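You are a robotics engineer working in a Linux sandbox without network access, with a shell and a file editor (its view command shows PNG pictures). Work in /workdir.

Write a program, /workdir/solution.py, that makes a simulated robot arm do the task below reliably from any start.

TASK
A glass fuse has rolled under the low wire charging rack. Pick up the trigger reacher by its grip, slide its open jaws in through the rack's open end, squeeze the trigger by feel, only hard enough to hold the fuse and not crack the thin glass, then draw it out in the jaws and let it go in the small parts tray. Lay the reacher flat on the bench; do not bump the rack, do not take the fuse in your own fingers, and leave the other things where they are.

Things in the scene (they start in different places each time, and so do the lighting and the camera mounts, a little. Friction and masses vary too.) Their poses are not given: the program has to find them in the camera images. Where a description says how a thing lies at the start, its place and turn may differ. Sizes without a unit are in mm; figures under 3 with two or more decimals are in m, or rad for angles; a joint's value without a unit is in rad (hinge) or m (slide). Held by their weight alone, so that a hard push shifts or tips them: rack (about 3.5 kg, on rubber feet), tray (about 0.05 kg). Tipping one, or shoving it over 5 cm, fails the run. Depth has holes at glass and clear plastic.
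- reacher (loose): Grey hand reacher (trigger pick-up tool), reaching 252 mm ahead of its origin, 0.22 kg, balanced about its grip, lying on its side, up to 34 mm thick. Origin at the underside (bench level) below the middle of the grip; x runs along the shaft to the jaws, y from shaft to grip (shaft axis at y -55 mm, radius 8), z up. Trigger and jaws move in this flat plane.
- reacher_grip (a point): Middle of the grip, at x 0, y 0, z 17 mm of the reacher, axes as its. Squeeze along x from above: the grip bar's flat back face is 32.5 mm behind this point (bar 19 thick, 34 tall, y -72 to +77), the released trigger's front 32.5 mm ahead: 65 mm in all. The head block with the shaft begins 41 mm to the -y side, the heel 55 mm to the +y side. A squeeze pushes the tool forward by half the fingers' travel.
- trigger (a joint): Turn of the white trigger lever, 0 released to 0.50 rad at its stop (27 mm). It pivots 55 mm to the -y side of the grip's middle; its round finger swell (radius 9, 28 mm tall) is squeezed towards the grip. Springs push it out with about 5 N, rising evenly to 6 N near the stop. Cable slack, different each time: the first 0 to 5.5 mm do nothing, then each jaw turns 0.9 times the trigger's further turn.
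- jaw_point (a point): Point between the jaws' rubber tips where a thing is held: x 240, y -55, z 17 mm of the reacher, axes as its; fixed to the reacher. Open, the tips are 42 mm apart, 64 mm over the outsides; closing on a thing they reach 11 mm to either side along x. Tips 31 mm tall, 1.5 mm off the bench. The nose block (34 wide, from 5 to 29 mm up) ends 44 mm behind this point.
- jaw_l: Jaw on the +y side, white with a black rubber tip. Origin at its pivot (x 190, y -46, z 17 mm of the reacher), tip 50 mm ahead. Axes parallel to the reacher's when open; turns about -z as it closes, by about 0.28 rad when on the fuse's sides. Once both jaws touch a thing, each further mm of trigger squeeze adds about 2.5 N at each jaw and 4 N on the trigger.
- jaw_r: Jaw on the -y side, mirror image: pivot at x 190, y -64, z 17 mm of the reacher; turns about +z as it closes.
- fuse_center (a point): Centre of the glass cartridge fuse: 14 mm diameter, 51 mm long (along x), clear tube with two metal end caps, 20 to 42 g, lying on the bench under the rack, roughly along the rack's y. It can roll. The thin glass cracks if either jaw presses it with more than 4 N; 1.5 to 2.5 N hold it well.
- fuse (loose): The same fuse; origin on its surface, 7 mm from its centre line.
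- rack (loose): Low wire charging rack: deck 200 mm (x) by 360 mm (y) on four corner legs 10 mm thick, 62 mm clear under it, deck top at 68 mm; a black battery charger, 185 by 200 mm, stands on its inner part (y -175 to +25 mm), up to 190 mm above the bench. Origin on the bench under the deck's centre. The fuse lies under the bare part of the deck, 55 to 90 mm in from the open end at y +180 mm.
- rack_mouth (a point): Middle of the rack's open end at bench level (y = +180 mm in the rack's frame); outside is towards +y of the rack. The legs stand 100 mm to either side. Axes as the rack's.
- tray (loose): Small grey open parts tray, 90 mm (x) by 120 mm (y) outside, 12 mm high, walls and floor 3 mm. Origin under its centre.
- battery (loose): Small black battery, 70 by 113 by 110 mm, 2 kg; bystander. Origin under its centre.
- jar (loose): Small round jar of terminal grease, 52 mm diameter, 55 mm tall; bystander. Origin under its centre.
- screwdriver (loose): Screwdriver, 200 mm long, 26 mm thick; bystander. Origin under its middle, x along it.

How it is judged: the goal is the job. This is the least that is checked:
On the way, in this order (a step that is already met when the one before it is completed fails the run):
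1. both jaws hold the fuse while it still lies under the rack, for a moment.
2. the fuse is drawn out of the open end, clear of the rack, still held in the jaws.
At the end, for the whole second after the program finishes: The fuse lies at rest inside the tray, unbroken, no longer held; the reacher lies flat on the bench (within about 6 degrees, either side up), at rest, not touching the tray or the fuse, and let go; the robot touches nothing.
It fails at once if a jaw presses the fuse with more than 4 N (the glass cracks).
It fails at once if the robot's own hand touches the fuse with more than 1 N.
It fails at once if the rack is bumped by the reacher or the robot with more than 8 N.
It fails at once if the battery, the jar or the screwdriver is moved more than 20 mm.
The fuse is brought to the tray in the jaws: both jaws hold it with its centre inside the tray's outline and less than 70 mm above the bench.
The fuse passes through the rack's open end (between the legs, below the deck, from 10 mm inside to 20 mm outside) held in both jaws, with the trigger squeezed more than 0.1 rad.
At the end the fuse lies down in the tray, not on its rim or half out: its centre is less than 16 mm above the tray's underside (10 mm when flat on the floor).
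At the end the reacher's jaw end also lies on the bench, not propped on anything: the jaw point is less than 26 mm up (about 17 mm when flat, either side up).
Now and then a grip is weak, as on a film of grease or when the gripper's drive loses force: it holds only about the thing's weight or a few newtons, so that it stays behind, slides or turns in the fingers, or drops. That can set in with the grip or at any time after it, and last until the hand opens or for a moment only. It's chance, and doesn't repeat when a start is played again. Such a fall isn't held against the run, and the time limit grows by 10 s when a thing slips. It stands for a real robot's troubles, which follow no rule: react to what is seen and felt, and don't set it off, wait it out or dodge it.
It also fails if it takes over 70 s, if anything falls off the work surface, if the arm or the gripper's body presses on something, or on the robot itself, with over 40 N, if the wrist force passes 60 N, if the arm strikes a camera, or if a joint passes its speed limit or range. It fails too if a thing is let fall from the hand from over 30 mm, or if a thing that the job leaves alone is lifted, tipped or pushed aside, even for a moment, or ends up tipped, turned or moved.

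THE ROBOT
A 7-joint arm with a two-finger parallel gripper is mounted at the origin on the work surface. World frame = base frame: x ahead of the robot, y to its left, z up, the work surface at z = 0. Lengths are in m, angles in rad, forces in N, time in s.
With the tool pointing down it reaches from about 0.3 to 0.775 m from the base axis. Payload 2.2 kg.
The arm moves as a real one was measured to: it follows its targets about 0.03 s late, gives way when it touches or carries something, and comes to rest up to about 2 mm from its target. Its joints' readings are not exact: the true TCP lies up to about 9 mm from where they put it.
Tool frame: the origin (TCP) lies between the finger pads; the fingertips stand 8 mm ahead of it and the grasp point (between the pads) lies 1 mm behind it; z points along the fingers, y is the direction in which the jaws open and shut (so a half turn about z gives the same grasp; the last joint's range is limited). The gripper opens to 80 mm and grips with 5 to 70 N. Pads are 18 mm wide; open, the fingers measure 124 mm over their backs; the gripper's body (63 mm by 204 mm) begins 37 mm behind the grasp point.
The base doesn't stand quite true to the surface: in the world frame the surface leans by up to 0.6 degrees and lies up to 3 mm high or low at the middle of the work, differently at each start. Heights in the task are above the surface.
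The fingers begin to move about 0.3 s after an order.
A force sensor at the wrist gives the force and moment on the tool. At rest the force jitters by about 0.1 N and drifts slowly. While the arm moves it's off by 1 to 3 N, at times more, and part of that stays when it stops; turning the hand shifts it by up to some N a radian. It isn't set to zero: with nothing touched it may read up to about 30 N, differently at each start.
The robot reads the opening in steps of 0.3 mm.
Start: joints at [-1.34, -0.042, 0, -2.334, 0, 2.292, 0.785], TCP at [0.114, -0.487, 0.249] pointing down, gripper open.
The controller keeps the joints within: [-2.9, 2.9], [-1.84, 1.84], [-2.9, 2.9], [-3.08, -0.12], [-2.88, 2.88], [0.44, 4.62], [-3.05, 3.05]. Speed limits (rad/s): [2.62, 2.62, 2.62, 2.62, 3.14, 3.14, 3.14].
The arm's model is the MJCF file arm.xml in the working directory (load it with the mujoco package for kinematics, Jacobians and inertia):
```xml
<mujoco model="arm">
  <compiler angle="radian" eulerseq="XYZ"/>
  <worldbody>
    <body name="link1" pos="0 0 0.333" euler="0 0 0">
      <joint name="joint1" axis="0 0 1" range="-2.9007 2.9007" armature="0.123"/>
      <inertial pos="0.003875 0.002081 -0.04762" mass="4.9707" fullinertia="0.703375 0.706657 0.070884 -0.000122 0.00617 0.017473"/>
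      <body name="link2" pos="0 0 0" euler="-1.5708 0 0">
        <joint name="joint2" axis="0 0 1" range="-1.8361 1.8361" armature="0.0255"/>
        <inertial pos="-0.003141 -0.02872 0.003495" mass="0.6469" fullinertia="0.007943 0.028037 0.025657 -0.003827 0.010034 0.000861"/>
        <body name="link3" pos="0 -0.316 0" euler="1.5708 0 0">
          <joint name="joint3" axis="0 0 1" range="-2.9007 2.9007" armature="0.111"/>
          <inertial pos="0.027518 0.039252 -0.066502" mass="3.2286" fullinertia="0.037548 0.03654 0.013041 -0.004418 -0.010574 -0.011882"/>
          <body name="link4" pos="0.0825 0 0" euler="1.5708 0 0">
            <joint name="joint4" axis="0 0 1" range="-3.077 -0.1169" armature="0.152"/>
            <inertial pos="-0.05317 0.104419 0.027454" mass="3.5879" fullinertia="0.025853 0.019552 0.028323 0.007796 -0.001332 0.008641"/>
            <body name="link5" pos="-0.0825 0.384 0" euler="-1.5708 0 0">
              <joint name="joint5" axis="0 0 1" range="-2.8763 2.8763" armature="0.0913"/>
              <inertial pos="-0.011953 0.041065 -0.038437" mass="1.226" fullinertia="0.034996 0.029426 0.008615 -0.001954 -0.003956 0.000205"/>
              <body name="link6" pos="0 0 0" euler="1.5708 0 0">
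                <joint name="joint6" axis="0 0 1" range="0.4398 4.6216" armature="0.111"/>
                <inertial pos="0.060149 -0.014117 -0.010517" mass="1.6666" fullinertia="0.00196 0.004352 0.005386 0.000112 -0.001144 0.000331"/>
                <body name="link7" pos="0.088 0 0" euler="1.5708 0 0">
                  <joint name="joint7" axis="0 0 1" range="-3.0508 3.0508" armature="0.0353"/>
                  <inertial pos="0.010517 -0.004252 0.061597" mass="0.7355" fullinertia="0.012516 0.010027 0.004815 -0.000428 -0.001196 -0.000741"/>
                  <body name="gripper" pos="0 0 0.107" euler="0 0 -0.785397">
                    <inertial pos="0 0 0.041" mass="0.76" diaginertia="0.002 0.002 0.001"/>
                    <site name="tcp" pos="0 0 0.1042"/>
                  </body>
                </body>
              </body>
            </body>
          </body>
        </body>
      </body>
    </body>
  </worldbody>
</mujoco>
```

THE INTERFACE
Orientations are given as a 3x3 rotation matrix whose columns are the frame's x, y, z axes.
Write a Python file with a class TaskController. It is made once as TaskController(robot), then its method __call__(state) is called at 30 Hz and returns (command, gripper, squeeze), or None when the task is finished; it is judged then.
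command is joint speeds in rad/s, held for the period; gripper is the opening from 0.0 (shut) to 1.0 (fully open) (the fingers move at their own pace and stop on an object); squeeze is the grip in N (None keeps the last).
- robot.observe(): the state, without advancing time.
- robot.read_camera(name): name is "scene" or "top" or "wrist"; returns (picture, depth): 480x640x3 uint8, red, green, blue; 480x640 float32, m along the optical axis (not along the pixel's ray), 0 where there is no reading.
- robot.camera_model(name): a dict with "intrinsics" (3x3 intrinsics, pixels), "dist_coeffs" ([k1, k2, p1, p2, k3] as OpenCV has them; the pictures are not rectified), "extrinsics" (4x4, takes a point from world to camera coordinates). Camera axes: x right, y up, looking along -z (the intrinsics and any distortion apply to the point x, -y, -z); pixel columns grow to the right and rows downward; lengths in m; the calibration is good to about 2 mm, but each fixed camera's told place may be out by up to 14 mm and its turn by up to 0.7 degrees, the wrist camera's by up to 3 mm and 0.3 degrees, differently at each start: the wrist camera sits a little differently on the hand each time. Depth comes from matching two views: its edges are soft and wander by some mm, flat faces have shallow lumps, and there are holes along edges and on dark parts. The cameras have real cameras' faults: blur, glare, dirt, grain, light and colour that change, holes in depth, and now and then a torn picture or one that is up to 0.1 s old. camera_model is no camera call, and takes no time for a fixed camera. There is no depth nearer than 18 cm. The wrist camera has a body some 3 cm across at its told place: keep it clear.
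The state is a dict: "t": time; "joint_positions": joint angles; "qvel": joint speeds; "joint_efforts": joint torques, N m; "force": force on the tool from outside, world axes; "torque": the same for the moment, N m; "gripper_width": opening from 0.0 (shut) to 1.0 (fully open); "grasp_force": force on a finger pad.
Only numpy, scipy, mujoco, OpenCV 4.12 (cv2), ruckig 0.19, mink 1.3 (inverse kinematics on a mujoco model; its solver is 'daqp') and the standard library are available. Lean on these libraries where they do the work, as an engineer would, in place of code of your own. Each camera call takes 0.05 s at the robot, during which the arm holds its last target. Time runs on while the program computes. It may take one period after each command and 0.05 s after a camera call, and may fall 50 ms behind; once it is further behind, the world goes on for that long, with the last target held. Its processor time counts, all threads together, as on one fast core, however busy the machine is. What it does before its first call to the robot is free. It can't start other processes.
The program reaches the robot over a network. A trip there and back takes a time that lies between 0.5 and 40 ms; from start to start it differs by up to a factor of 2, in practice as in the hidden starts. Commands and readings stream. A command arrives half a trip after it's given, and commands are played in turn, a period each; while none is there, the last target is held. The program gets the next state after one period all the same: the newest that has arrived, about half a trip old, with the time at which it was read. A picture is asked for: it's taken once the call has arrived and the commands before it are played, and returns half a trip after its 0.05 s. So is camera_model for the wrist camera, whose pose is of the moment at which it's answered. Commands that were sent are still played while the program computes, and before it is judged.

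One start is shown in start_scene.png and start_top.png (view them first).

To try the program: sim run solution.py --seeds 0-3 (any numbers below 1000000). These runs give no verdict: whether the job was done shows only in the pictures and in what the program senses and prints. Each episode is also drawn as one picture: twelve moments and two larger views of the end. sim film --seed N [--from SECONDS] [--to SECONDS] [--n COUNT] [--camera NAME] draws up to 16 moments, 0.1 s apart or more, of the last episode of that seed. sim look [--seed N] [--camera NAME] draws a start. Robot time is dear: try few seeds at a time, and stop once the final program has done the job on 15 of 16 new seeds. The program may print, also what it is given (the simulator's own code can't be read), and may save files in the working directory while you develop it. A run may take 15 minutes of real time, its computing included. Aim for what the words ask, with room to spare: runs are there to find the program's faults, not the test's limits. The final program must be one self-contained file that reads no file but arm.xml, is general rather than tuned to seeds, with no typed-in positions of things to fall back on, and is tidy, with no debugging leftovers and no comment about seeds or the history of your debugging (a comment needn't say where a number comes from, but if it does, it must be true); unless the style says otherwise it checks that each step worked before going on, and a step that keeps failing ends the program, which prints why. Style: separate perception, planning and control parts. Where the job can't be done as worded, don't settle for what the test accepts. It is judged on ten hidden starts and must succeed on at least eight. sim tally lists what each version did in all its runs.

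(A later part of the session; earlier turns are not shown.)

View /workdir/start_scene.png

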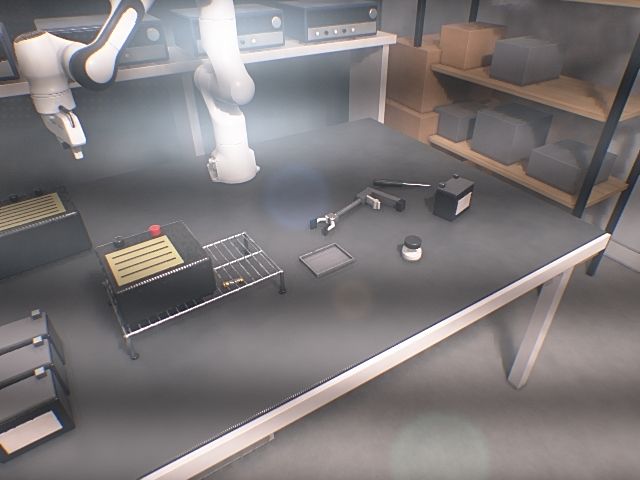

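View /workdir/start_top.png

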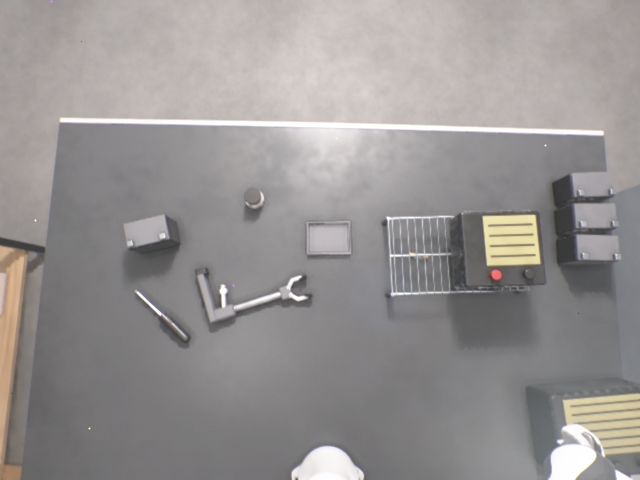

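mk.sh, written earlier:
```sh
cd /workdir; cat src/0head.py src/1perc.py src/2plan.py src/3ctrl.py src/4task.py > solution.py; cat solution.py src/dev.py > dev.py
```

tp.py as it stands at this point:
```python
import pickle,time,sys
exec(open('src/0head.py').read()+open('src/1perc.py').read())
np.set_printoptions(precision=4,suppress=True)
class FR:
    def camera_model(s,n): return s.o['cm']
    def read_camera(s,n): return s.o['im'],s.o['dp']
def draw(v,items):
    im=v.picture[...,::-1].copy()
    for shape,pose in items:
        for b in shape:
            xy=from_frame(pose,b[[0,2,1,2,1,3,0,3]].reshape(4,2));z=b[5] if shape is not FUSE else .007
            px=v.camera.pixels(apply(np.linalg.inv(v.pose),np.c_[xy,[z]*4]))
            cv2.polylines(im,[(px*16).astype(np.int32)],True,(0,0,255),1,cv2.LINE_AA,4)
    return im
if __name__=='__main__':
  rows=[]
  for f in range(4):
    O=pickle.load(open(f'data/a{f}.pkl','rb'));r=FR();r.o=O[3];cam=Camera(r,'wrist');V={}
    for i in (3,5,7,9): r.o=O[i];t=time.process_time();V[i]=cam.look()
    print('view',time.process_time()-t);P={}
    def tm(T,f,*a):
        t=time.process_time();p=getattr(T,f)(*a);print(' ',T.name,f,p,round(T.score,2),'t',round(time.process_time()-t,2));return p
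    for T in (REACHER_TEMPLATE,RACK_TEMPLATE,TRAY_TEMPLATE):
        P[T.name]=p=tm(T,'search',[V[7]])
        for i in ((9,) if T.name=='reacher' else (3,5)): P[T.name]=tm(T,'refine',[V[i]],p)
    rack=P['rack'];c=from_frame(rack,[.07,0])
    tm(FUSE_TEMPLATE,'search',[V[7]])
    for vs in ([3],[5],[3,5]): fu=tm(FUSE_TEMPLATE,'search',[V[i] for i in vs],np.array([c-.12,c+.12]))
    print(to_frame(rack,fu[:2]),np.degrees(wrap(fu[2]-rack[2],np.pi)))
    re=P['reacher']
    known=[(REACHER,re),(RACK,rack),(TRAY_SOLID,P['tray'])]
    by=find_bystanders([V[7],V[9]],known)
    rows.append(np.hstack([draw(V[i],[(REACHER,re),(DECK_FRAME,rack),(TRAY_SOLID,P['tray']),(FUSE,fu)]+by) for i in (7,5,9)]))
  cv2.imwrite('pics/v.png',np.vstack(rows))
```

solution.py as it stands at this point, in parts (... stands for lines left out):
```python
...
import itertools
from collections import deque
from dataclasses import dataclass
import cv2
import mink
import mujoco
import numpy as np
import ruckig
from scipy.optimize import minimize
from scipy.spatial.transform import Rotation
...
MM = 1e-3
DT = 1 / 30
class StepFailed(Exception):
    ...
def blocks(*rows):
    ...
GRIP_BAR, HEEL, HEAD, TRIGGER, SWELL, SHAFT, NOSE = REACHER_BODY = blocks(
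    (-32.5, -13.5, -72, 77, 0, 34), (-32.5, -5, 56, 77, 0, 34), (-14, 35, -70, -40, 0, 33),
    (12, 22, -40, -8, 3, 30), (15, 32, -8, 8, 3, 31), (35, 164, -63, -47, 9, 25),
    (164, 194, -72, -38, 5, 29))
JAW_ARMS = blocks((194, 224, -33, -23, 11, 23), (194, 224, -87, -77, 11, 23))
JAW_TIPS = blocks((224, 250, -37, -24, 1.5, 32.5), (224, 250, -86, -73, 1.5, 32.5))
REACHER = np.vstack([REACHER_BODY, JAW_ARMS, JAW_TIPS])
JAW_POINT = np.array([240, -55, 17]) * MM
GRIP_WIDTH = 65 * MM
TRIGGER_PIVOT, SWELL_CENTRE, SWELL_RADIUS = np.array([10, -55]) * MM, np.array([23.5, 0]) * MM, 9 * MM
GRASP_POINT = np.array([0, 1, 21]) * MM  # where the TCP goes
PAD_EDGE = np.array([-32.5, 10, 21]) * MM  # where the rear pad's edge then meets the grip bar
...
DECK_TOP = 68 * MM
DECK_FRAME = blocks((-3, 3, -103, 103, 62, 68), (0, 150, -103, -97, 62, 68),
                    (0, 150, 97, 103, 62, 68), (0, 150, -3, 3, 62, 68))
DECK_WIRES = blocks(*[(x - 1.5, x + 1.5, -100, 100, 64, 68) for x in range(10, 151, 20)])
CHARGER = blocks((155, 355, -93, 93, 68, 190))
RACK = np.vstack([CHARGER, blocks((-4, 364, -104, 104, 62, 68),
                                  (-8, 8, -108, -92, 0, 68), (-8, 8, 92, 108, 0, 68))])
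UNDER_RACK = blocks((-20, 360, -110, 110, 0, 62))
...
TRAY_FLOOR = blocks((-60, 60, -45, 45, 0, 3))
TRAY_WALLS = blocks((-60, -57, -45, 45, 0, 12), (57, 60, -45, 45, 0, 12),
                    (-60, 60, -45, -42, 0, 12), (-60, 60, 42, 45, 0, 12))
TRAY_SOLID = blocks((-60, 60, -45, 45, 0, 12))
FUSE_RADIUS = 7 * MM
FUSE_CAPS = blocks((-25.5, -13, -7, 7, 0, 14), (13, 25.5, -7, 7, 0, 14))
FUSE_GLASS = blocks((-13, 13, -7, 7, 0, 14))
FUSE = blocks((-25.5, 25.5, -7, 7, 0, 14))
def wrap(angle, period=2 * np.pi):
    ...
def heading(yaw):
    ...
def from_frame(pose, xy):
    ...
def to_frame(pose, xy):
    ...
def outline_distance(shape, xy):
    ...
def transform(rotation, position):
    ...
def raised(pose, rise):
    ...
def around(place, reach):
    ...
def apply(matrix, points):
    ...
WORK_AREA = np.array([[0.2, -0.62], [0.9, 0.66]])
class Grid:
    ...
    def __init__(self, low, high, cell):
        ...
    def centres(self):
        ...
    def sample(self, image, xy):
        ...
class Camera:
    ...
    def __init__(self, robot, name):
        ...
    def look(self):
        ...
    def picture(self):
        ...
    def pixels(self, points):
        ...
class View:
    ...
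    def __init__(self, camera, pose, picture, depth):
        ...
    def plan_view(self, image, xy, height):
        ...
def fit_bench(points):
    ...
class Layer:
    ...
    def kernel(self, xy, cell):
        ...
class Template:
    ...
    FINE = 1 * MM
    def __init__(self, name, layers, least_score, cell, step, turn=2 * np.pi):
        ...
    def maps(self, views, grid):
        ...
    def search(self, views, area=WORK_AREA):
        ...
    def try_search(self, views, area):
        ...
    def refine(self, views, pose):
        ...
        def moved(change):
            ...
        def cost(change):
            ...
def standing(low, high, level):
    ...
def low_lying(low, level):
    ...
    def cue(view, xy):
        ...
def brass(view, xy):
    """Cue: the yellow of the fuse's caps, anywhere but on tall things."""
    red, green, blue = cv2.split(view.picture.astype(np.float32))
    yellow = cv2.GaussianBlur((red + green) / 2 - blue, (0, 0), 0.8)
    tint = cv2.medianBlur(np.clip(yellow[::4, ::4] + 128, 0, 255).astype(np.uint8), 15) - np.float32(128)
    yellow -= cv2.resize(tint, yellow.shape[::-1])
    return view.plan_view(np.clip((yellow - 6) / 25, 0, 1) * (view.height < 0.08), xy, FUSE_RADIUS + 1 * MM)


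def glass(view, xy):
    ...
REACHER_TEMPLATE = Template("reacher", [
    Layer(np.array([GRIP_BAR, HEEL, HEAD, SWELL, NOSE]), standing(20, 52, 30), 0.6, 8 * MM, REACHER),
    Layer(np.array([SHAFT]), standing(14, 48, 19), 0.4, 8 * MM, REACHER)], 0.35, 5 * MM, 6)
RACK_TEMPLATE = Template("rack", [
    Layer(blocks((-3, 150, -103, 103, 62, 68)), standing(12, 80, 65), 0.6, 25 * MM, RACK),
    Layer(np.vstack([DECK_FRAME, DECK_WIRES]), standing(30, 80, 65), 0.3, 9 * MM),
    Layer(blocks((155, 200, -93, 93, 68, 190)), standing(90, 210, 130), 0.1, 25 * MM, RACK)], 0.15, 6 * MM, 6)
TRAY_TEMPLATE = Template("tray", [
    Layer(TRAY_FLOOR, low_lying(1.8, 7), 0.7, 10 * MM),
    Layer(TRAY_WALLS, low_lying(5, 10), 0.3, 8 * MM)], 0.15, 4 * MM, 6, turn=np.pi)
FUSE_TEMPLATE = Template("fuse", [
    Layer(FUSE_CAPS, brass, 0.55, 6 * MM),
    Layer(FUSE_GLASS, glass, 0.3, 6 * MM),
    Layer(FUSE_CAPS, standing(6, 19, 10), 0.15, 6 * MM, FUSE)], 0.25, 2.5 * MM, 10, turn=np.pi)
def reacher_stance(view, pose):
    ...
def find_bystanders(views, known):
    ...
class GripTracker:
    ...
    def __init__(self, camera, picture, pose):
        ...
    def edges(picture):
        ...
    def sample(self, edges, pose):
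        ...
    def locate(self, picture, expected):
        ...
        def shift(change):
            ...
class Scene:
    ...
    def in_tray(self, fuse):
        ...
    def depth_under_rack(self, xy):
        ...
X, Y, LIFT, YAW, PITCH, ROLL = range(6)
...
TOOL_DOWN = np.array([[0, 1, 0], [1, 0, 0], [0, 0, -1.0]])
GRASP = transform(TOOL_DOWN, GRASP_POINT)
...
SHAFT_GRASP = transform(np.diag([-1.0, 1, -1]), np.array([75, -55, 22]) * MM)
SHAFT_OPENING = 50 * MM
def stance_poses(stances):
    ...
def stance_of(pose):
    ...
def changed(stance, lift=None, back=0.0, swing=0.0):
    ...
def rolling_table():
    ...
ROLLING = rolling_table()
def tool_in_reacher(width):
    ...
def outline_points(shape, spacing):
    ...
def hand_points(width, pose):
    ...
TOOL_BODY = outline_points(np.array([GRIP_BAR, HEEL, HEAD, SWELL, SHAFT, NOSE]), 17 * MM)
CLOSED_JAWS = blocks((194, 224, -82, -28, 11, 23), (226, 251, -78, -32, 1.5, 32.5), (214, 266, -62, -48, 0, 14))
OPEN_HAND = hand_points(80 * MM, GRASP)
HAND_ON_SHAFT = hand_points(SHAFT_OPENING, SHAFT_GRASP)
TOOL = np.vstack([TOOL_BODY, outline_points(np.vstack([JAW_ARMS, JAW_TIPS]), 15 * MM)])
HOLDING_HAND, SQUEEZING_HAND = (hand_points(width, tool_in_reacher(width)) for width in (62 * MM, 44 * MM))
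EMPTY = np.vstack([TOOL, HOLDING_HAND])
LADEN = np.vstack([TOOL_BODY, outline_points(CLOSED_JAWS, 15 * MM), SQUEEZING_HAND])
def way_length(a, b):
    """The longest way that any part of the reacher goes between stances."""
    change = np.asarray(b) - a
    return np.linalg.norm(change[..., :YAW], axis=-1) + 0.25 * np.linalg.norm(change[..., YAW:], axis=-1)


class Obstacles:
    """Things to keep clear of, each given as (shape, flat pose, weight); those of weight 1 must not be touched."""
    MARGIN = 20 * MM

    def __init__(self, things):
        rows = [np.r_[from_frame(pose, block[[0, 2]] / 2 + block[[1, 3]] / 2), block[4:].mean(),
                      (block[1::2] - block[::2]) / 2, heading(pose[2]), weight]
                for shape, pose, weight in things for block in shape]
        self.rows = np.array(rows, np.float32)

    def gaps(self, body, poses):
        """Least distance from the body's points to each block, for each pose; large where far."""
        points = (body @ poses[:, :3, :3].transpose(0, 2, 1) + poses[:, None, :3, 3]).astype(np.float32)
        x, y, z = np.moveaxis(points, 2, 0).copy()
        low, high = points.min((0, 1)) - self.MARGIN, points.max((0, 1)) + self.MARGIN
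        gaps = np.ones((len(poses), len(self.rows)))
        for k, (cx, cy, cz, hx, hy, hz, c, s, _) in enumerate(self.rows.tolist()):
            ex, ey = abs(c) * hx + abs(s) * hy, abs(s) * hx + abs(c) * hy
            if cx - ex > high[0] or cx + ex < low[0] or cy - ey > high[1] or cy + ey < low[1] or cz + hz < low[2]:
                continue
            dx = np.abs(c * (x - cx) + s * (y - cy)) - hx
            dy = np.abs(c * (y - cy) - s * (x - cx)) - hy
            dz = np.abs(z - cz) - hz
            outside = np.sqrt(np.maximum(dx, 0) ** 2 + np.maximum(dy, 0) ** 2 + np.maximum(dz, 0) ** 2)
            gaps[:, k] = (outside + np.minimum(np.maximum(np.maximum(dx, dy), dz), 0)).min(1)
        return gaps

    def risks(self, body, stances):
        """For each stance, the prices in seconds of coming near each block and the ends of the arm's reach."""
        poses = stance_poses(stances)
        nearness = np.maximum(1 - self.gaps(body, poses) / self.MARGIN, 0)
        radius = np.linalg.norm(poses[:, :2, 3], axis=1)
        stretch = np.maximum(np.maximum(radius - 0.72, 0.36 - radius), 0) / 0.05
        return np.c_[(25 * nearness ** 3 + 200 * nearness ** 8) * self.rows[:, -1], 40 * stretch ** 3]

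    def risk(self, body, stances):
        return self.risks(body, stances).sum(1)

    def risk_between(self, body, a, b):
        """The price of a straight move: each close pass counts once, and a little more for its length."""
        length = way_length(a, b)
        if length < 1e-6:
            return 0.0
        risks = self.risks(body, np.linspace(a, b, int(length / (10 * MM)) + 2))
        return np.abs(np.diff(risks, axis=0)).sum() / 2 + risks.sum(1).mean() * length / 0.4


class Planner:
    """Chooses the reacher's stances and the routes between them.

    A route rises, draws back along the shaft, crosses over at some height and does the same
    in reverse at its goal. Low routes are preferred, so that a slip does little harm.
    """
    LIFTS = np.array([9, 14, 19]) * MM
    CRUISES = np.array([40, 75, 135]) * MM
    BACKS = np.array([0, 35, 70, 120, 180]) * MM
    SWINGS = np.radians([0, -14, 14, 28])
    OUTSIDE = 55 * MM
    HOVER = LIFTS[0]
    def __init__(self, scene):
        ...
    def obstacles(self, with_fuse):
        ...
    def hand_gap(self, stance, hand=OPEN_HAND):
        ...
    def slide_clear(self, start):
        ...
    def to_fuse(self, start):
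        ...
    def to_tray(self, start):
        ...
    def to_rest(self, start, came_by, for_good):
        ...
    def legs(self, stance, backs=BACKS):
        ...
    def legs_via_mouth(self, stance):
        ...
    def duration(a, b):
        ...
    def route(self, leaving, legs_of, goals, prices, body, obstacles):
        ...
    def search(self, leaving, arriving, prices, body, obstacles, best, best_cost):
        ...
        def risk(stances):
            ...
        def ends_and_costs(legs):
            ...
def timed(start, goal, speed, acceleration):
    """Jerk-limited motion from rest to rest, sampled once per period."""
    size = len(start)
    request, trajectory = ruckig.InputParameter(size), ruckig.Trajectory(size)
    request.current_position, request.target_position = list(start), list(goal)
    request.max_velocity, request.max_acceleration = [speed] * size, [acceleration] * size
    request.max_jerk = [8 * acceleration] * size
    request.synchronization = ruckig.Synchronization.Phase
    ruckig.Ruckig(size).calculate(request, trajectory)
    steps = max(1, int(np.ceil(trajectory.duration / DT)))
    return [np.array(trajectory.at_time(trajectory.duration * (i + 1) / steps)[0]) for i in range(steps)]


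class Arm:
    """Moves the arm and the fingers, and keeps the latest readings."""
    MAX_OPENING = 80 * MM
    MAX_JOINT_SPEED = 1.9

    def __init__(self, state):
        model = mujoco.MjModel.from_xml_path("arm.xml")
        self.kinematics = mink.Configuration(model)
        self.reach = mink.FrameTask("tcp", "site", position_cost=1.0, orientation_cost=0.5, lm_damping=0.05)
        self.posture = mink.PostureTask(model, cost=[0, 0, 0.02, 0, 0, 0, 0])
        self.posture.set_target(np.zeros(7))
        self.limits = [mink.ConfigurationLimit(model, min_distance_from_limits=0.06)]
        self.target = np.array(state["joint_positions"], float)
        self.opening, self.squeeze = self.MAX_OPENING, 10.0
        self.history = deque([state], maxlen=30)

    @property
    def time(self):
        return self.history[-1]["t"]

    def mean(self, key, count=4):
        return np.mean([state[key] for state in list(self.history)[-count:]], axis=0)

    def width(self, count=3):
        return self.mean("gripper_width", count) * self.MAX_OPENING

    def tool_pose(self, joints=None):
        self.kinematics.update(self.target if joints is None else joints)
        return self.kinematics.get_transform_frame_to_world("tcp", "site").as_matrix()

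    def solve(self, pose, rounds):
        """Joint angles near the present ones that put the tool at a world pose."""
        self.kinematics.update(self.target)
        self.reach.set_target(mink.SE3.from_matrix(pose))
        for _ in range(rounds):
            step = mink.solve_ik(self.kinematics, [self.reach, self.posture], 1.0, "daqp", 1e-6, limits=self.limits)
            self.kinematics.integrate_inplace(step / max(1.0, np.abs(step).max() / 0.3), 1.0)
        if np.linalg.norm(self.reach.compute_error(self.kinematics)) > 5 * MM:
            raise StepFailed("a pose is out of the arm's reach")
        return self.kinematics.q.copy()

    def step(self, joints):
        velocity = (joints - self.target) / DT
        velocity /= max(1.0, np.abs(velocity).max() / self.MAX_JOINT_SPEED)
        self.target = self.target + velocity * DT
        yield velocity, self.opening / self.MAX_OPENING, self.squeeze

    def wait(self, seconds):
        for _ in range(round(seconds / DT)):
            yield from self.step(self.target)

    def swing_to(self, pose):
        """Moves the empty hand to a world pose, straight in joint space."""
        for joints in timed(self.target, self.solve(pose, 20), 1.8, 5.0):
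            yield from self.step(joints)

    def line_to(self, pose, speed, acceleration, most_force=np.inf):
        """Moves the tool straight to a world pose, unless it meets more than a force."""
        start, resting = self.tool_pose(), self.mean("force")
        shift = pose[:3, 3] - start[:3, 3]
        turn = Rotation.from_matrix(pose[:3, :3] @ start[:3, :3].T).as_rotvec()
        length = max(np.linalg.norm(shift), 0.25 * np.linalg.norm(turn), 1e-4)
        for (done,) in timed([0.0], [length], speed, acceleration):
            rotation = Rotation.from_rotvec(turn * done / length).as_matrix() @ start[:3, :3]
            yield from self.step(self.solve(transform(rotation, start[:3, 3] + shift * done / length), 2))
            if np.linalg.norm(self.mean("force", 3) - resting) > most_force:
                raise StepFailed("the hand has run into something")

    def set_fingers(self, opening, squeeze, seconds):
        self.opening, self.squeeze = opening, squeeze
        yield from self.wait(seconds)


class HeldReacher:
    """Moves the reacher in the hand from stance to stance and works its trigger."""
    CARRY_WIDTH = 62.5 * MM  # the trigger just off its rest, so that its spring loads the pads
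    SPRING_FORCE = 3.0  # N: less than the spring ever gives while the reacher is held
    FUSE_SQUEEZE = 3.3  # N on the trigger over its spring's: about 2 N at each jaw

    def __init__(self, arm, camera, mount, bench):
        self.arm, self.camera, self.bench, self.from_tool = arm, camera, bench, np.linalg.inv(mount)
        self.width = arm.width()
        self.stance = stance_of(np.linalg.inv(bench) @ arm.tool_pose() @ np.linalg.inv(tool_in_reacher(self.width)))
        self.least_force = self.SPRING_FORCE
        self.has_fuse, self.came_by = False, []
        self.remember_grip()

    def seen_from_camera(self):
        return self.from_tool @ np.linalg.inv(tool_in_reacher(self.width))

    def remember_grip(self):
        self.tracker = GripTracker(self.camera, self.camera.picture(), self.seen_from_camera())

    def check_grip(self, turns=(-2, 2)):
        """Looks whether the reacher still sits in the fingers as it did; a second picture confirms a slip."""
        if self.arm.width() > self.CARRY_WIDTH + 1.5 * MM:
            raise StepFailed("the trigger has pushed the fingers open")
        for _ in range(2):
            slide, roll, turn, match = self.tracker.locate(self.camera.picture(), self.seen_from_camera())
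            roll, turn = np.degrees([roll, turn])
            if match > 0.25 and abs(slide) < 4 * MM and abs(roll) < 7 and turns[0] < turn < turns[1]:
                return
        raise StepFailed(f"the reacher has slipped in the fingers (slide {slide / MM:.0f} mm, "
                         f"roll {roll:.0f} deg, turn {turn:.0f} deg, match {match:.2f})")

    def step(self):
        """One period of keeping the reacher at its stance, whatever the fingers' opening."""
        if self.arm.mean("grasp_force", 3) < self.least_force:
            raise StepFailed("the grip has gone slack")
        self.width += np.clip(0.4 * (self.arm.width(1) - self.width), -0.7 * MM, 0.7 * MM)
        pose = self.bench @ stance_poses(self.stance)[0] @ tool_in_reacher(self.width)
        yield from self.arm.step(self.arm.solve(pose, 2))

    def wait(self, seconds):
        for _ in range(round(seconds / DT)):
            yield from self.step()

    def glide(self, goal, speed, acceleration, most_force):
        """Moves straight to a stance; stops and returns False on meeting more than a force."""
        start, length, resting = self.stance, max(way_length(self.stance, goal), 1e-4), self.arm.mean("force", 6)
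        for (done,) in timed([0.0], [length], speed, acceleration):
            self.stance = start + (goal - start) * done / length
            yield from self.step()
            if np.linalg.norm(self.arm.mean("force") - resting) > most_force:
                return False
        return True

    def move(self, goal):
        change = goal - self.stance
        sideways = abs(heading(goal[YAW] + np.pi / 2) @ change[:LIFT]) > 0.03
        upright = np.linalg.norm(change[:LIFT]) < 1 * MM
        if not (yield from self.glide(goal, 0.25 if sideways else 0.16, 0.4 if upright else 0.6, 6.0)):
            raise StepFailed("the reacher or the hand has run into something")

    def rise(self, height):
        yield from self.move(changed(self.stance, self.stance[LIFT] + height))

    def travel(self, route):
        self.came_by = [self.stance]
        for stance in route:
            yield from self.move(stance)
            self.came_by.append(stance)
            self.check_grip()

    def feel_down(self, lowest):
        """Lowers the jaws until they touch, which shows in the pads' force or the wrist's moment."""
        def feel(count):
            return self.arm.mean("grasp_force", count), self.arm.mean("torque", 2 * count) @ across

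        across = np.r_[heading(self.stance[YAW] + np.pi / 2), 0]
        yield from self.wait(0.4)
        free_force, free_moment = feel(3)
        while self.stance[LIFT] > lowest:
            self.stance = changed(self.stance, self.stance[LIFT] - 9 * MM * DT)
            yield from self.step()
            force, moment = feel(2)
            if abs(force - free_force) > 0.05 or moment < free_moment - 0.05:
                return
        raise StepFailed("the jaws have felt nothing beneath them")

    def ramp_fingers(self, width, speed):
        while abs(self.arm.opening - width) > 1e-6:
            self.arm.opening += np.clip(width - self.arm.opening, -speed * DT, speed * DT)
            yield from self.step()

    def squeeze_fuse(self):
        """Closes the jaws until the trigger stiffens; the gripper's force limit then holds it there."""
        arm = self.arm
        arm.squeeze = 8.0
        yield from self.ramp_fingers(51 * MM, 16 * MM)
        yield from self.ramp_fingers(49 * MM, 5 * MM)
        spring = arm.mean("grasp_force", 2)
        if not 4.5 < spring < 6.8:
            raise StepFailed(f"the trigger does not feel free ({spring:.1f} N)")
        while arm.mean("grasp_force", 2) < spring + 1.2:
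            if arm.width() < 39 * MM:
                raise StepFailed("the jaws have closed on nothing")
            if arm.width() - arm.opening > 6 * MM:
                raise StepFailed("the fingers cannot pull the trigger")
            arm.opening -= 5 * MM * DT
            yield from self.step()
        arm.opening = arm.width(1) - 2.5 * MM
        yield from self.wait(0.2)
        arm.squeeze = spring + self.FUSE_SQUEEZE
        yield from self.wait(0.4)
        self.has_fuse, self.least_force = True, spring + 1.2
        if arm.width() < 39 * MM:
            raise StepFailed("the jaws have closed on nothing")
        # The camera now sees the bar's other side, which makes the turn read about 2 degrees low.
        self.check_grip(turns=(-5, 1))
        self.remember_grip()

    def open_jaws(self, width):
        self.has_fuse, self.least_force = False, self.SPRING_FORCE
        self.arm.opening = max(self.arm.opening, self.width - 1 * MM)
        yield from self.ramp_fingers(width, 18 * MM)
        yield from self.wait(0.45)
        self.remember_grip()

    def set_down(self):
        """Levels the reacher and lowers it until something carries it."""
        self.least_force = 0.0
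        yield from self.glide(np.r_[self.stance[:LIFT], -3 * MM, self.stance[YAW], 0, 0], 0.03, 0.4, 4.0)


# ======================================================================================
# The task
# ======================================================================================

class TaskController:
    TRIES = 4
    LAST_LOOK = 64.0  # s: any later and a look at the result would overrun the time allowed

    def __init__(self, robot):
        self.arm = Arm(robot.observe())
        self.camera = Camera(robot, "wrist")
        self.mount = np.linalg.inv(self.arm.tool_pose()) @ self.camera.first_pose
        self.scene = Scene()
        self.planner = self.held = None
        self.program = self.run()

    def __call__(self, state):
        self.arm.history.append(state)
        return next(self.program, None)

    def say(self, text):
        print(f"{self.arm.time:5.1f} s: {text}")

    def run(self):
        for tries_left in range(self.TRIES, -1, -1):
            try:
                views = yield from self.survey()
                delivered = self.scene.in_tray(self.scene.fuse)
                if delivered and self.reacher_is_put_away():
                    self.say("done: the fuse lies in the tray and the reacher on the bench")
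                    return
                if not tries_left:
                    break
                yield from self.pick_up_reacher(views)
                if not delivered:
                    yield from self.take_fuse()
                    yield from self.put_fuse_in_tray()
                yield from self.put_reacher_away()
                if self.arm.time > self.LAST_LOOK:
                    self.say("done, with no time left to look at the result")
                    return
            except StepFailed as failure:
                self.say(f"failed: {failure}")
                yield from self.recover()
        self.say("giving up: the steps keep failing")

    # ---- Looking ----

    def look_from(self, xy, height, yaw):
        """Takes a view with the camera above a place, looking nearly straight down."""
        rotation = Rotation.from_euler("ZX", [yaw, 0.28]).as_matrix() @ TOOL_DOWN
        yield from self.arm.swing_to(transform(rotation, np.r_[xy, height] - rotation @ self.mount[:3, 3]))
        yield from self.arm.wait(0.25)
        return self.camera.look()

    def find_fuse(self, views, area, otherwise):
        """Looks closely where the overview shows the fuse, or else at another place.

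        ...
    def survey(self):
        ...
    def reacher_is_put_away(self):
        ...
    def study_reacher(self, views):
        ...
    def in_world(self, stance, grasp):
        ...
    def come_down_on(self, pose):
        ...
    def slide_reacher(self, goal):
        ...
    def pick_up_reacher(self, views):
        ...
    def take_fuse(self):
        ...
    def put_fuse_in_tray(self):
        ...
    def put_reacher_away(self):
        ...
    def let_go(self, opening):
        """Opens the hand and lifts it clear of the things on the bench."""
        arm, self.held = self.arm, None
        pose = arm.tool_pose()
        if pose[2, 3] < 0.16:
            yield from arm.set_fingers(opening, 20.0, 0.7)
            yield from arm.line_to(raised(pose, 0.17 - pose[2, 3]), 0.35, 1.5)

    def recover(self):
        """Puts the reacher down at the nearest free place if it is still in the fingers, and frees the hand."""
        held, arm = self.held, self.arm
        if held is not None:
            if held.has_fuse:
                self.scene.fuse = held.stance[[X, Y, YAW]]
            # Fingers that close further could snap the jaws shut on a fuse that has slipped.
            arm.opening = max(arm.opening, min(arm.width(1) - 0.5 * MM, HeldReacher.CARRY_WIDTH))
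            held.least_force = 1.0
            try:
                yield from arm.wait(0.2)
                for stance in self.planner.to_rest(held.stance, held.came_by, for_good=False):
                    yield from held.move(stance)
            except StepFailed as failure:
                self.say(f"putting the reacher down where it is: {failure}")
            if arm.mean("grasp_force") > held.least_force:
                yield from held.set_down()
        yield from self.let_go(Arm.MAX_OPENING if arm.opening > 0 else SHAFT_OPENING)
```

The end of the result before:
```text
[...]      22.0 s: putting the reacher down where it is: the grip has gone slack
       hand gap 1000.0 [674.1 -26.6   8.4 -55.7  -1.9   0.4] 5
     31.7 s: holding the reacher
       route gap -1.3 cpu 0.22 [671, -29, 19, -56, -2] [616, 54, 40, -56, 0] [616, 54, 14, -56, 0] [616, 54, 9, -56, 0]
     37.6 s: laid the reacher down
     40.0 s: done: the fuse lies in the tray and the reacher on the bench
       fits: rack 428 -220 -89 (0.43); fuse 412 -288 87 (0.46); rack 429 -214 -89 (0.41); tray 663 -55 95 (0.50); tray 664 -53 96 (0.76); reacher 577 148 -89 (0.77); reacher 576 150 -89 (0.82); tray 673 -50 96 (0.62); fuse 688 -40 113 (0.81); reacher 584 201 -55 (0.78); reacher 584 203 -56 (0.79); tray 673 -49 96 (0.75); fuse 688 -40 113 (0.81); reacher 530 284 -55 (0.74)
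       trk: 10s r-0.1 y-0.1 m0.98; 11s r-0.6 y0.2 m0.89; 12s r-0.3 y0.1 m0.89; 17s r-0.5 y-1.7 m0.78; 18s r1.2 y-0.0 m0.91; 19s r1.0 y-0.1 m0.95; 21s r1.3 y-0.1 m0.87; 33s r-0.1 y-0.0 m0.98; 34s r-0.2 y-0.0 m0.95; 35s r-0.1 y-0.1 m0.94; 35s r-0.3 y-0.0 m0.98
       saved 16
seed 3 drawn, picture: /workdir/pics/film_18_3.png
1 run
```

```bash
cd /workdir; python - <<'E'
def sub(s,a,b):
    assert s.count(a)==1,(a,s.count(a));return s.replace(a,b)
s=open('src/4task.py').read()
a=s.index('    def run(self)');b=s.index('    # ---- Looking')
s=s[:a]+'''    def run(self):
        for tries_left in range(self.TRIES, -1, -1):
            if self.arm.time > self.LAST_LOOK:
                self.say("stopping: there is no time left to look at the result or to try again")
                return
            try:
                views = yield from self.survey()
                delivered = self.scene.in_tray(self.scene.fuse)
                if delivered and self.reacher_is_put_away():
                    self.say("done: the fuse lies in the tray and the reacher on the bench")
                    return
                if tries_left:
                    yield from self.work(views, delivered)
            except StepFailed as failure:
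                self.say(f"failed: {failure}")
                try:
                    yield from self.recover()
                except StepFailed as worse:
                    self.say(f"giving up: the hand cannot be freed, as {worse}")
                    return
        self.say(f"giving up: the job is not done after {self.TRIES} tries")

    def work(self, views, delivered):
        yield from self.pick_up_reacher(views)
        if not delivered:
            yield from self.take_fuse()
            yield from self.put_fuse_in_tray()
        yield from self.put_reacher_away()

'''+s[b:]
s=sub(s,"self.arm.wait(0.25)","self.arm.wait(0.3)")
s=sub(s,"arm.set_fingers(opening, 20.0, 0.7)","arm.set_fingers(opening, arm.squeeze, 0.7)")
a=s.index('    def recover(self)')
s=s[:a]+'''    def recover(self):
        """Puts the reacher down at the nearest free place if it is still in the fingers, and frees the hand."""
        held, arm = self.held, self.arm
        if held is None:
            yield from self.let_go(SHAFT_OPENING if arm.opening <= SHAFT_OPENING else Arm.MAX_OPENING)
            return
        if held.has_fuse:
            self.scene.fuse = held.stance[[X, Y, YAW]]
        held.ease_off()
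        yield from arm.wait(0.2)
        if held.in_fingers():
            try:
                for stance in self.planner.to_rest(held.stance, held.came_by, for_good=False):
                    yield from held.move(stance)
            except StepFailed as failure:
                self.say(f"putting the reacher down where it is: {failure}")
        if held.in_fingers():
            yield from held.set_down()
        yield from self.let_go(Arm.MAX_OPENING)
'''
open('src/4task.py','w').write(s)
s=open('src/3ctrl.py').read()
s=sub(s,'''    def set_down(self):''','''    def ease_off(self):
        """After a failed step: keeps what hold there is, without letting the jaws snap shut on the fuse."""
        arm = self.arm
        if not (self.has_fuse and arm.mean("grasp_force", 2) > self.least_force):
            arm.opening, arm.squeeze = min(arm.width(1), self.CARRY_WIDTH), self.EASY_SQUEEZE
        self.least_force = self.TOUCH_FORCE

    def in_fingers(self):
        return self.arm.mean("grasp_force") > self.TOUCH_FORCE

    def set_down(self):''')
s=sub(s,'''    SPRING_FORCE = 3.0  # N: less than the spring ever gives while the reacher is held
''','''    TOUCH_FORCE = 1.0  # N: something is between the pads
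    SPRING_FORCE = 3.0  # N: less than the spring ever gives while the reacher is held
    EASY_SQUEEZE = 6.3  # N: just over the spring's most
''')
open('src/3ctrl.py','w').write(s)
s=open('src/2plan.py').read()
s=sub(s,"[40, 75, 135]","[40, 85, 135]")
open('src/2plan.py','w').write(s)
s=open('src/1perc.py').read()
s=sub(s,'''    return view.plan_view(np.clip((yellow - 6) / 25, 0, 1) * (view.height < 0.08), xy, FUSE_RADIUS + 1 * MM)''','''    low = (view.height < 0.08) & (cv2.dilate(view.height, np.ones((25, 25))) > -0.5)
    return view.plan_view(np.clip((yellow - 6) / 25, 0, 1) * low, xy, FUSE_RADIUS + 1 * MM)''')
s=sub(s,"anywhere but on tall things.","anywhere but on things that are tall or too near for depth.")
open('src/1perc.py','w').write(s)
E
sh mk.sh; cat solution.py | head -420; awk 'length>120' solution.py
python - <<'E'
import pickle,numpy as np
for k in range(5,17):
    L=pickle.load(open(f'/workdir/data/r{k}.pkl','rb'))[0];F=np.array([l['force'] for l in L]);m=0
    for i in range(10,len(L)):
        if L[i]['tag']=='travel':
            for j in range(max(6,i-60),i,3):
                if L[j]['tag']=='travel': m=max(m,np.linalg.norm(F[i-3:i+1].mean(0)-F[j-6:j].mean(0)))
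    print(k,round(m,1),end='; ')
E
```

```text
"""Fetch a glass fuse from under a wire rack with a trigger reacher and put it in the tray.

Perception finds the things in the wrist camera's pictures, planning picks reacher paths that
keep clear of them, control moves the arm and works the trigger by feel, and the task part
strings the steps together, checks each one and starts over after a slip.

Lengths are in m. Things are placed in the bench frame: the world frame, levelled to the
measured bench surface. A flat pose is (x, y, yaw). A stance of the reacher is (x, y, lift, yaw,
pitch, roll): its jaw point's place and height above where it is when lying flat, and its turn,
with pitch positive nose down.
"""
import itertools
from collections import deque
from dataclasses import dataclass

import cv2
import mink
import mujoco
import numpy as np
import ruckig
from scipy.optimize import minimize
from scipy.spatial.transform import Rotation

cv2.setNumThreads(1)

MM = 1e-3
DT = 1 / 30


class StepFailed(Exception):
    """A step's check found that it had not worked."""


# ======================================================================================
# Shapes of the things
# ======================================================================================

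def blocks(*rows):
    """Upright blocks (x0, x1, y0, y1, z0, z1), given in mm."""
    return np.array(rows, float) * MM


GRIP_BAR, HEEL, HEAD, TRIGGER, SWELL, SHAFT, NOSE = REACHER_BODY = blocks(
    (-32.5, -13.5, -72, 77, 0, 34), (-32.5, -5, 56, 77, 0, 34), (-14, 35, -70, -40, 0, 33),
    (12, 22, -40, -8, 3, 30), (15, 32, -8, 8, 3, 31), (35, 164, -63, -47, 9, 25),
    (164, 194, -72, -38, 5, 29))
JAW_ARMS = blocks((194, 224, -33, -23, 11, 23), (194, 224, -87, -77, 11, 23))
JAW_TIPS = blocks((224, 250, -37, -24, 1.5, 32.5), (224, 250, -86, -73, 1.5, 32.5))
REACHER = np.vstack([REACHER_BODY, JAW_ARMS, JAW_TIPS])
JAW_POINT = np.array([240, -55, 17]) * MM
GRIP_WIDTH = 65 * MM
TRIGGER_PIVOT, SWELL_CENTRE, SWELL_RADIUS = np.array([10, -55]) * MM, np.array([23.5, 0]) * MM, 9 * MM
GRASP_POINT = np.array([0, 1, 21]) * MM  # where the TCP goes
PAD_EDGE = np.array([-32.5, 10, 21]) * MM  # where the rear pad's edge then meets the grip bar

# The rack is placed by its mouth: x points in under the deck.
DECK_TOP = 68 * MM
DECK_FRAME = blocks((-3, 3, -103, 103, 62, 68), (0, 150, -103, -97, 62, 68),
                    (0, 150, 97, 103, 62, 68), (0, 150, -3, 3, 62, 68))
DECK_WIRES = blocks(*[(x - 1.5, x + 1.5, -100, 100, 64, 68) for x in range(10, 151, 20)])
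CHARGER = blocks((155, 355, -93, 93, 68, 190))
RACK = np.vstack([CHARGER, blocks((-4, 364, -104, 104, 62, 68),
                                  (-8, 8, -108, -92, 0, 68), (-8, 8, 92, 108, 0, 68))])
UNDER_RACK = blocks((-20, 360, -110, 110, 0, 62))

# The tray's x is taken along its long side.
TRAY_FLOOR = blocks((-60, 60, -45, 45, 0, 3))
TRAY_WALLS = blocks((-60, -57, -45, 45, 0, 12), (57, 60, -45, 45, 0, 12),
                    (-60, 60, -45, -42, 0, 12), (-60, 60, 42, 45, 0, 12))
TRAY_SOLID = blocks((-60, 60, -45, 45, 0, 12))

FUSE_RADIUS = 7 * MM
FUSE_CAPS = blocks((-25.5, -13, -7, 7, 0, 14), (13, 25.5, -7, 7, 0, 14))
FUSE_GLASS = blocks((-13, 13, -7, 7, 0, 14))
FUSE = blocks((-25.5, 25.5, -7, 7, 0, 14))


def wrap(angle, period=2 * np.pi):
    return (angle + period / 2) % period - period / 2


def heading(yaw):
    return np.array([np.cos(yaw), np.sin(yaw)])


def from_frame(pose, xy):
    """Points given in the frame of a flat pose, in the bench frame."""
    c, s = heading(pose[2])
    return np.asarray(xy) @ np.array([[c, s], [-s, c]]) + pose[:2]


def to_frame(pose, xy):
    """Points given in the bench frame, in the frame of a flat pose."""
    c, s = heading(pose[2])
    return (np.asarray(xy) - pose[:2]) @ np.array([[c, -s], [s, c]])


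def outline_distance(shape, xy):
    """Signed distance in plan view from points to the nearest of a shape's blocks."""
    x, y = xy[..., 0, None], xy[..., 1, None]
    dx = np.maximum(shape[:, 0] - x, x - shape[:, 1])
    dy = np.maximum(shape[:, 2] - y, y - shape[:, 3])
    outside = np.hypot(np.maximum(dx, 0), np.maximum(dy, 0))
    return (outside + np.minimum(np.maximum(dx, dy), 0)).min(-1)


def transform(rotation, position):
    matrix = np.eye(4)
    matrix[:3, :3], matrix[:3, 3] = rotation, position
    return matrix


def raised(pose, rise):
    return transform(pose[:3, :3], pose[:3, 3] + [0, 0, rise])


def around(place, reach):
    """The square area of the bench within `reach` of a place."""
    return np.array([place[:2] - reach, place[:2] + reach])


def apply(matrix, points):
    return points @ matrix[:3, :3].T + matrix[:3, 3]


# ======================================================================================
# Perception
# ======================================================================================

WORK_AREA = np.array([[0.2, -0.62], [0.9, 0.66]])


class Grid:
    """Square cells over the bench; rows run along y and columns along x."""

    def __init__(self, low, high, cell):
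        self.low, self.cell = np.asarray(low, float), cell
        self.cols, self.rows = np.round((high - self.low) / cell).astype(int) + 1

    def centres(self):
        return self.low + self.cell * np.dstack(np.meshgrid(range(self.cols), range(self.rows)))

    def sample(self, image, xy):
        at = ((xy - self.low) / self.cell).astype(np.float32)[None]
        return cv2.remap(image, at, None, cv2.INTER_LINEAR)[0]


class Camera:
    """One of the robot's cameras."""

    def __init__(self, robot, name):
        self.robot, self.name = robot, name
        model = robot.camera_model(name)
        self.intrinsics, self.distortion = model["intrinsics"], model["dist_coeffs"]
        self.first_pose = np.linalg.inv(model["extrinsics"])
        pixels = np.dstack(np.meshgrid(np.arange(640.0), np.arange(480.0))).reshape(-1, 1, 2)
        flat = cv2.undistortPoints(pixels, self.intrinsics, self.distortion).reshape(480, 640, 2)
        self.rays = np.dstack([flat[..., 0], -flat[..., 1], -np.ones((480, 640))])

    def look(self):
        pose = np.linalg.inv(self.robot.camera_model(self.name)["extrinsics"])
        return View(self, pose, *self.robot.read_camera(self.name))

    def picture(self):
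        return self.robot.read_camera(self.name)[0]

    def pixels(self, points):
        """Pixels at which points in the camera's frame show."""
        x, y = points[..., 0] / -points[..., 2], points[..., 1] / points[..., 2]
        k1, k2, p1, p2, k3 = self.distortion
        r2 = np.minimum(x * x + y * y, 2.0)
        radial = 1 + r2 * (k1 + r2 * (k2 + r2 * k3))
        bent = np.stack([x * radial + 2 * p1 * x * y + p2 * (r2 + 2 * x * x),
                         y * radial + 2 * p2 * x * y + p1 * (r2 + 2 * y * y)], -1)
        return (bent * np.diag(self.intrinsics)[:2] + self.intrinsics[:2, 2]).astype(np.float32)


class View:
    """A picture with its depth as points in the bench frame."""

    def __init__(self, camera, pose, picture, depth):
        self.camera, self.picture, self.has_depth = camera, picture, depth > 0
        local = camera.rays * depth[..., None]
        self.bench = fit_bench(apply(pose, local[::4, ::4][self.has_depth[::4, ::4]]))
        self.pose = np.linalg.inv(self.bench) @ pose
        cloud = apply(self.pose, local)
        # Holes along edges take the height of the nearest higher thing; wide ones stay negative.
        height = np.where(self.has_depth, cloud[..., 2], -1).astype(np.float32)
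        self.height = np.where(self.has_depth, height, cv2.dilate(height, np.ones((3, 3))))
        # Points on soft edges hang in the air behind a thing.
        smooth = cv2.morphologyEx(self.height, cv2.MORPH_GRADIENT, np.ones((3, 3))) < 10 * MM
        self.points = cloud[self.has_depth & smooth]

    def plan_view(self, image, xy, height):
        """The image's values where the given places on the bench show at some height."""
        points = np.dstack([xy, np.full(xy.shape[:2], height)])
        at = self.camera.pixels(apply(np.linalg.inv(self.pose), points))
        return cv2.remap(image.astype(np.float32), at, None, cv2.INTER_LINEAR)


def fit_bench(points):
    """The bench frame in the world, from a robust plane fit."""
    inside = np.all((points[:, :2] > WORK_AREA[0]) & (points[:, :2] < WORK_AREA[1]), axis=1)
    points = points[inside & (np.abs(points[:, 2]) < 0.04)]
    if len(points) < 1000:
        raise StepFailed("the bench does not show in the depth picture")
    middle = WORK_AREA.mean(0)
    design = np.c_[points[:, :2] - middle, np.ones(len(points))]
    plane = np.array([0, 0, np.median(points[:, 2])])
    for limit in np.array([12, 7, 4, 2.5, 2, 2]) * MM:
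        near = np.abs(design @ plane - points[:, 2]) < limit
        plane = np.linalg.lstsq(design[near], points[near, 2], rcond=None)[0]
    lean = Rotation.from_rotvec([plane[1], -plane[0], 0]).as_matrix()
    return transform(lean, np.r_[middle, plane[2]] - lean @ np.r_[middle, 0])


@dataclass
class Layer:
    """A part of a thing's plan view: its cue should fill `shape` and be absent from a margin round `solid`."""
    shape: np.ndarray
    cue: callable
    weight: float
    margin: float
    solid: np.ndarray = None

    def kernel(self, xy, cell):
        distance = outline_distance(self.shape, xy)
        outside = distance if self.solid is None else outline_distance(self.solid, xy)
        fill = np.clip(0.5 - distance / cell, 0, 1)
        free = (distance < self.margin) * np.clip(0.5 + outside / cell, 0, 1)
        return (self.weight * (fill / fill.sum() - free / free.sum())).astype(np.float32)


class Template:
    """Finds a thing's flat pose by matching its layers to plan views; a perfect match scores 1."""
    FINE = 1 * MM

    def __init__(self, name, layers, least_score, cell, step, turn=2 * np.pi):
        self.name, self.layers, self.least_score, self.cell = name, layers, least_score, cell
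        whole, margin = np.vstack([layer.shape for layer in layers]), max(layer.margin for layer in layers)
        low, high = whole[:, [0, 2]].min(0) - margin, whole[:, [1, 3]].max(0) + margin
        self.middle, self.radius = (low + high) / 2, np.linalg.norm(high - low) / 2
        spacing = max(self.FINE, cell / 3)
        xy = Grid(low, high, spacing).centres().reshape(-1, 2)
        kernels = [layer.kernel(xy, spacing) for layer in layers]
        self.samples = [(xy[kernel != 0], kernel[kernel != 0]) for kernel in kernels]
        half = np.full(2, np.ceil(self.radius / cell) * cell)
        around = Grid(-half, half, cell).centres()
        self.turned = {yaw: [layer.kernel(to_frame([0, 0, yaw], around) + self.middle, cell) for layer in layers]
                       for yaw in np.arange(0, turn, np.radians(step))}

    def maps(self, views, grid):
        xy = grid.centres()
        return [cv2.GaussianBlur(sum(layer.cue(view, xy) for view in views) / len(views), (0, 0), 0.8)
                for layer in self.layers]

    def search(self, views, area=WORK_AREA):
        """The best match in an area of the bench."""
        grid = Grid(*area, self.cell)
        halved = Grid(grid.low, area[1] + self.cell, self.cell / 2)
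        maps = [image[::2, ::2][:grid.rows, :grid.cols] for image in self.maps(views, halved)]
        best = (-1, None)
        for yaw, kernels in self.turned.items():
            scores = sum(cv2.filter2D(image, -1, kernel, borderType=cv2.BORDER_CONSTANT)
                         for image, kernel in zip(maps, kernels))
            _, score, _, cell = cv2.minMaxLoc(scores)
            if score > best[0]:
                origin = from_frame(np.r_[grid.low + self.cell * np.array(cell), yaw], -self.middle)
                best = (score, np.r_[origin, wrap(yaw)])
        return self.refine(views, best[1])

    def try_search(self, views, area):
        try:
            return self.search(views, area)
        except StepFailed:
            return None

    def refine(self, views, pose):
        """The best match near a pose."""
        centre, reach = from_frame(pose, self.middle), self.radius + 0.02
        grid = Grid(centre - reach, centre + reach, max(self.FINE, self.cell / 4))
        maps = self.maps(views, grid)

        def moved(change):
            yaw = pose[2] + change[2] / self.radius
            return np.r_[from_frame(np.r_[centre + change[:2], yaw], -self.middle), yaw]

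        def cost(change):
            at = moved(change)
            return -sum(grid.sample(image, from_frame(at, xy)) @ weights
                        for image, (xy, weights) in zip(maps, self.samples))

        simplex = np.vstack([np.full(3, -1 * MM), 4 * MM * np.eye(3)])
        fit = minimize(cost, simplex[0], method="Nelder-Mead",
                       options=dict(initial_simplex=simplex, xatol=0.1 * MM, fatol=1e-3, maxfev=150))
        if -fit.fun < self.least_score:
            raise StepFailed(f"the {self.name} was not found (match {-fit.fun:.2f})")
        return moved(fit.x)


def standing(low, high, level):
    """Cue: something between two heights, taken to lie at `level` (all in mm)."""
    return lambda view, xy: view.plan_view((view.height > low * MM) & (view.height < high * MM), xy, level * MM)


def low_lying(low, level):
    """Cue: something above `low` but no higher than the tray; undecided where taller things hide the bench."""
    def cue(view, xy):
        hidden = cv2.dilate(((view.height > 18 * MM) | (view.height < -0.5)).astype(np.uint8), np.ones((7, 7)))
        raised = cv2.blur(view.height, (3, 3)) > low * MM
        return view.plan_view((raised - 0.5) * (hidden == 0), xy, level * MM)
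    return cue


def brass(view, xy):
    """Cue: the yellow of the fuse's caps, anywhere but on things that are tall or too near for depth."""
    red, green, blue = cv2.split(view.picture.astype(np.float32))
    yellow = cv2.GaussianBlur((red + green) / 2 - blue, (0, 0), 0.8)
    tint = cv2.medianBlur(np.clip(yellow[::4, ::4] + 128, 0, 255).astype(np.uint8), 15) - np.float32(128)
    yellow -= cv2.resize(tint, yellow.shape[::-1])
    low = (view.height < 0.08) & (cv2.dilate(view.height, np.ones((25, 25))) > -0.5)
    return view.plan_view(np.clip((yellow - 6) / 25, 0, 1) * low, xy, FUSE_RADIUS + 1 * MM)


def glass(view, xy):
    """Cue: a hole in depth that is wider than those along edges."""
    holes = cv2.morphologyEx((~view.has_depth).astype(np.uint8), cv2.MORPH_OPEN, np.ones((5, 5)))
    return view.plan_view(holes, xy, FUSE_RADIUS)


REACHER_TEMPLATE = Template("reacher", [
    Layer(np.array([GRIP_BAR, HEEL, HEAD, SWELL, NOSE]), standing(20, 52, 30), 0.6, 8 * MM, REACHER),
    Layer(np.array([SHAFT]), standing(14, 48, 19), 0.4, 8 * MM, REACHER)], 0.35, 5 * MM, 6)
RACK_TEMPLATE = Template("rack", [
    Layer(blocks((-3, 150, -103, 103, 62, 68)), standing(12, 80, 65), 0.6, 25 * MM, RACK),
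    Layer(np.vstack([DECK_FRAME, DECK_WIRES]), standing(30, 80, 65), 0.3, 9 * MM),
    Layer(blocks((155, 200, -93, 93, 68, 190)), standing(90, 210, 130), 0.1, 25 * MM, RACK)], 0.15, 6 * MM, 6)
TRAY_TEMPLATE = Template("tray", [
    Layer(TRAY_FLOOR, low_lying(1.8, 7), 0.7, 10 * MM),
    Layer(TRAY_WALLS, low_lying(5, 10), 0.3, 8 * MM)], 0.15, 4 * MM, 6, turn=np.pi)
FUSE_TEMPLATE = Template("fuse", [
    Layer(FUSE_CAPS, brass, 0.55, 6 * MM),
    Layer(FUSE_GLASS, glass, 0.3, 6 * MM),
    Layer(FUSE_CAPS, standing(6, 19, 10), 0.15, 6 * MM, FUSE)], 0.25, 2.5 * MM, 10, turn=np.pi)


def reacher_stance(view, pose):
    """The stance of the reacher at a flat pose, tilted if its top faces show that it lies on something."""
    spots = np.array([[-23, -55, 34], [-23, 0, 34], [-20, 66, 34], [15, -55, 33], [179, -55, 29]]) * MM
    patch = Grid([-3 * MM] * 2, np.full(2, 3 * MM), 1 * MM).centres()
    rises = np.array([np.median(view.plan_view(view.height, from_frame(pose, spot[:2] + patch), spot[2])) - spot[2]
                      for spot in spots])
    seen = (rises > -4 * MM) & (rises < 20 * MM)
    lift = pitch = roll = 0.0
    if seen.sum() >= 4 and rises[seen].max() > 4 * MM:
        x, y = (spots[:, :2] - JAW_POINT[:2]).T
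        lift, pitch, roll = np.linalg.lstsq(np.c_[np.ones(len(x)), -x, y][seen], rises[seen], rcond=None)[0]
    return np.r_[from_frame(pose, JAW_POINT[:2]), lift, pose[2], pitch, roll]


def find_bystanders(views, known):
    """Blocks, as (shape, flat pose), around whatever stands on the bench apart from the known things."""
    points = np.vstack([view.points[::2] for view in views])
    points = points[points[:, 2] > 6.5 * MM]
    for shape, pose in known:
        points = points[outline_distance(shape, to_frame(pose, points[:, :2])) > 12 * MM]
    grid = Grid(*WORK_AREA, 4 * MM)
    points = points[np.all((points[:, :2] > WORK_AREA[0]) & (points[:, :2] < WORK_AREA[1]), axis=1)]
    col, row = np.round((points[:, :2] - grid.low) / grid.cell).astype(int).T
    count = np.bincount(row * grid.cols + col, minlength=grid.rows * grid.cols).reshape(grid.rows, -1)
    _, labels = cv2.connectedComponents((count >= 2).astype(np.uint8))
    labels = labels[row, col]
    found = []
    for label in np.flatnonzero(np.bincount(labels)[1:] > 30) + 1:
        part = points[labels == label]
        top = np.percentile(part[:, 2], 99.5) + 1 * MM
        centre, (length, width), degrees = cv2.minAreaRect((part[:, :2] / MM).astype(np.float32))
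        shape = blocks((-length / 2 - 3, length / 2 + 3, -width / 2 - 3, width / 2 + 3, 0, top / MM))
        found.append((shape, np.r_[np.array(centre) * MM, np.radians(degrees)]))
    return found


class GripTracker:
    """Follows the reacher in the hand by the edges of its grip bar and heel in the wrist picture.

    Poses are of the reacher in the camera's frame. Turns about the grip bar's own length do
    not show, and the pads resist them best, so they are left out.
    """

    def __init__(self, camera, picture, pose):
        self.camera = camera
        xy = Grid([-0.038, 0.024], np.array([0.0, 0.082]), 0.6 * MM).centres().reshape(-1, 2)
        xy = xy[outline_distance(np.array([GRIP_BAR, HEEL]), xy) < 4 * MM]
        self.points = np.c_[xy, np.full(len(xy), GRIP_BAR[5])]
        self.looks = [self.sample(edges, pose) for edges in self.edges(picture)]

    @staticmethod
    def edges(picture):
        """Edge directions, the same whichever side is the brighter, from coarse to fine."""
        grey = cv2.GaussianBlur(picture.mean(2, dtype=np.float32), (0, 0), 1.5)
        dx, dy = cv2.Sobel(grey, -1, 1, 0), cv2.Sobel(grey, -1, 0, 1)
        doubled = np.dstack([dx * dx - dy * dy, 2 * dx * dy]) / (dx * dx + dy * dy + 200)[..., None]
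        return [cv2.GaussianBlur(doubled, (0, 0), blur) for blur in (5, 1.2)]

    def sample(self, edges, pose):
        at = self.camera.pixels(apply(pose, self.points))
        values = cv2.remap(edges, at[None], None, cv2.INTER_LINEAR)[0]
        values = (values - values.mean(0)).ravel()
        return values / (np.linalg.norm(values) + 1e-6)

    def locate(self, picture, expected):
        """The reacher's slide along the grip bar, roll and turn away from the expected pose, and the match."""
        lever = 0.06

        def shift(change):
            turn = Rotation.from_rotvec(np.array([change[1], 0, change[2]]) / lever).as_matrix()
            return transform(turn, PAD_EDGE - turn @ PAD_EDGE + [0, change[0], 0])

        change = np.zeros(3)
        for look, edges, size in zip(self.looks, self.edges(picture), (2 * MM, 0.6 * MM)):
            return self.route(leaving, lambda goal: self.legs(goal, [0]), goals, prices, EMPTY, self.obstacles(for_good))
5 3.4; 6 3.7; 7 0; 8 0; 9 3.4; 10 3.4; 11 3.4; 12 3.6; 13 3.2; 14 5.4; 15 4.5; 16 6.2;
```

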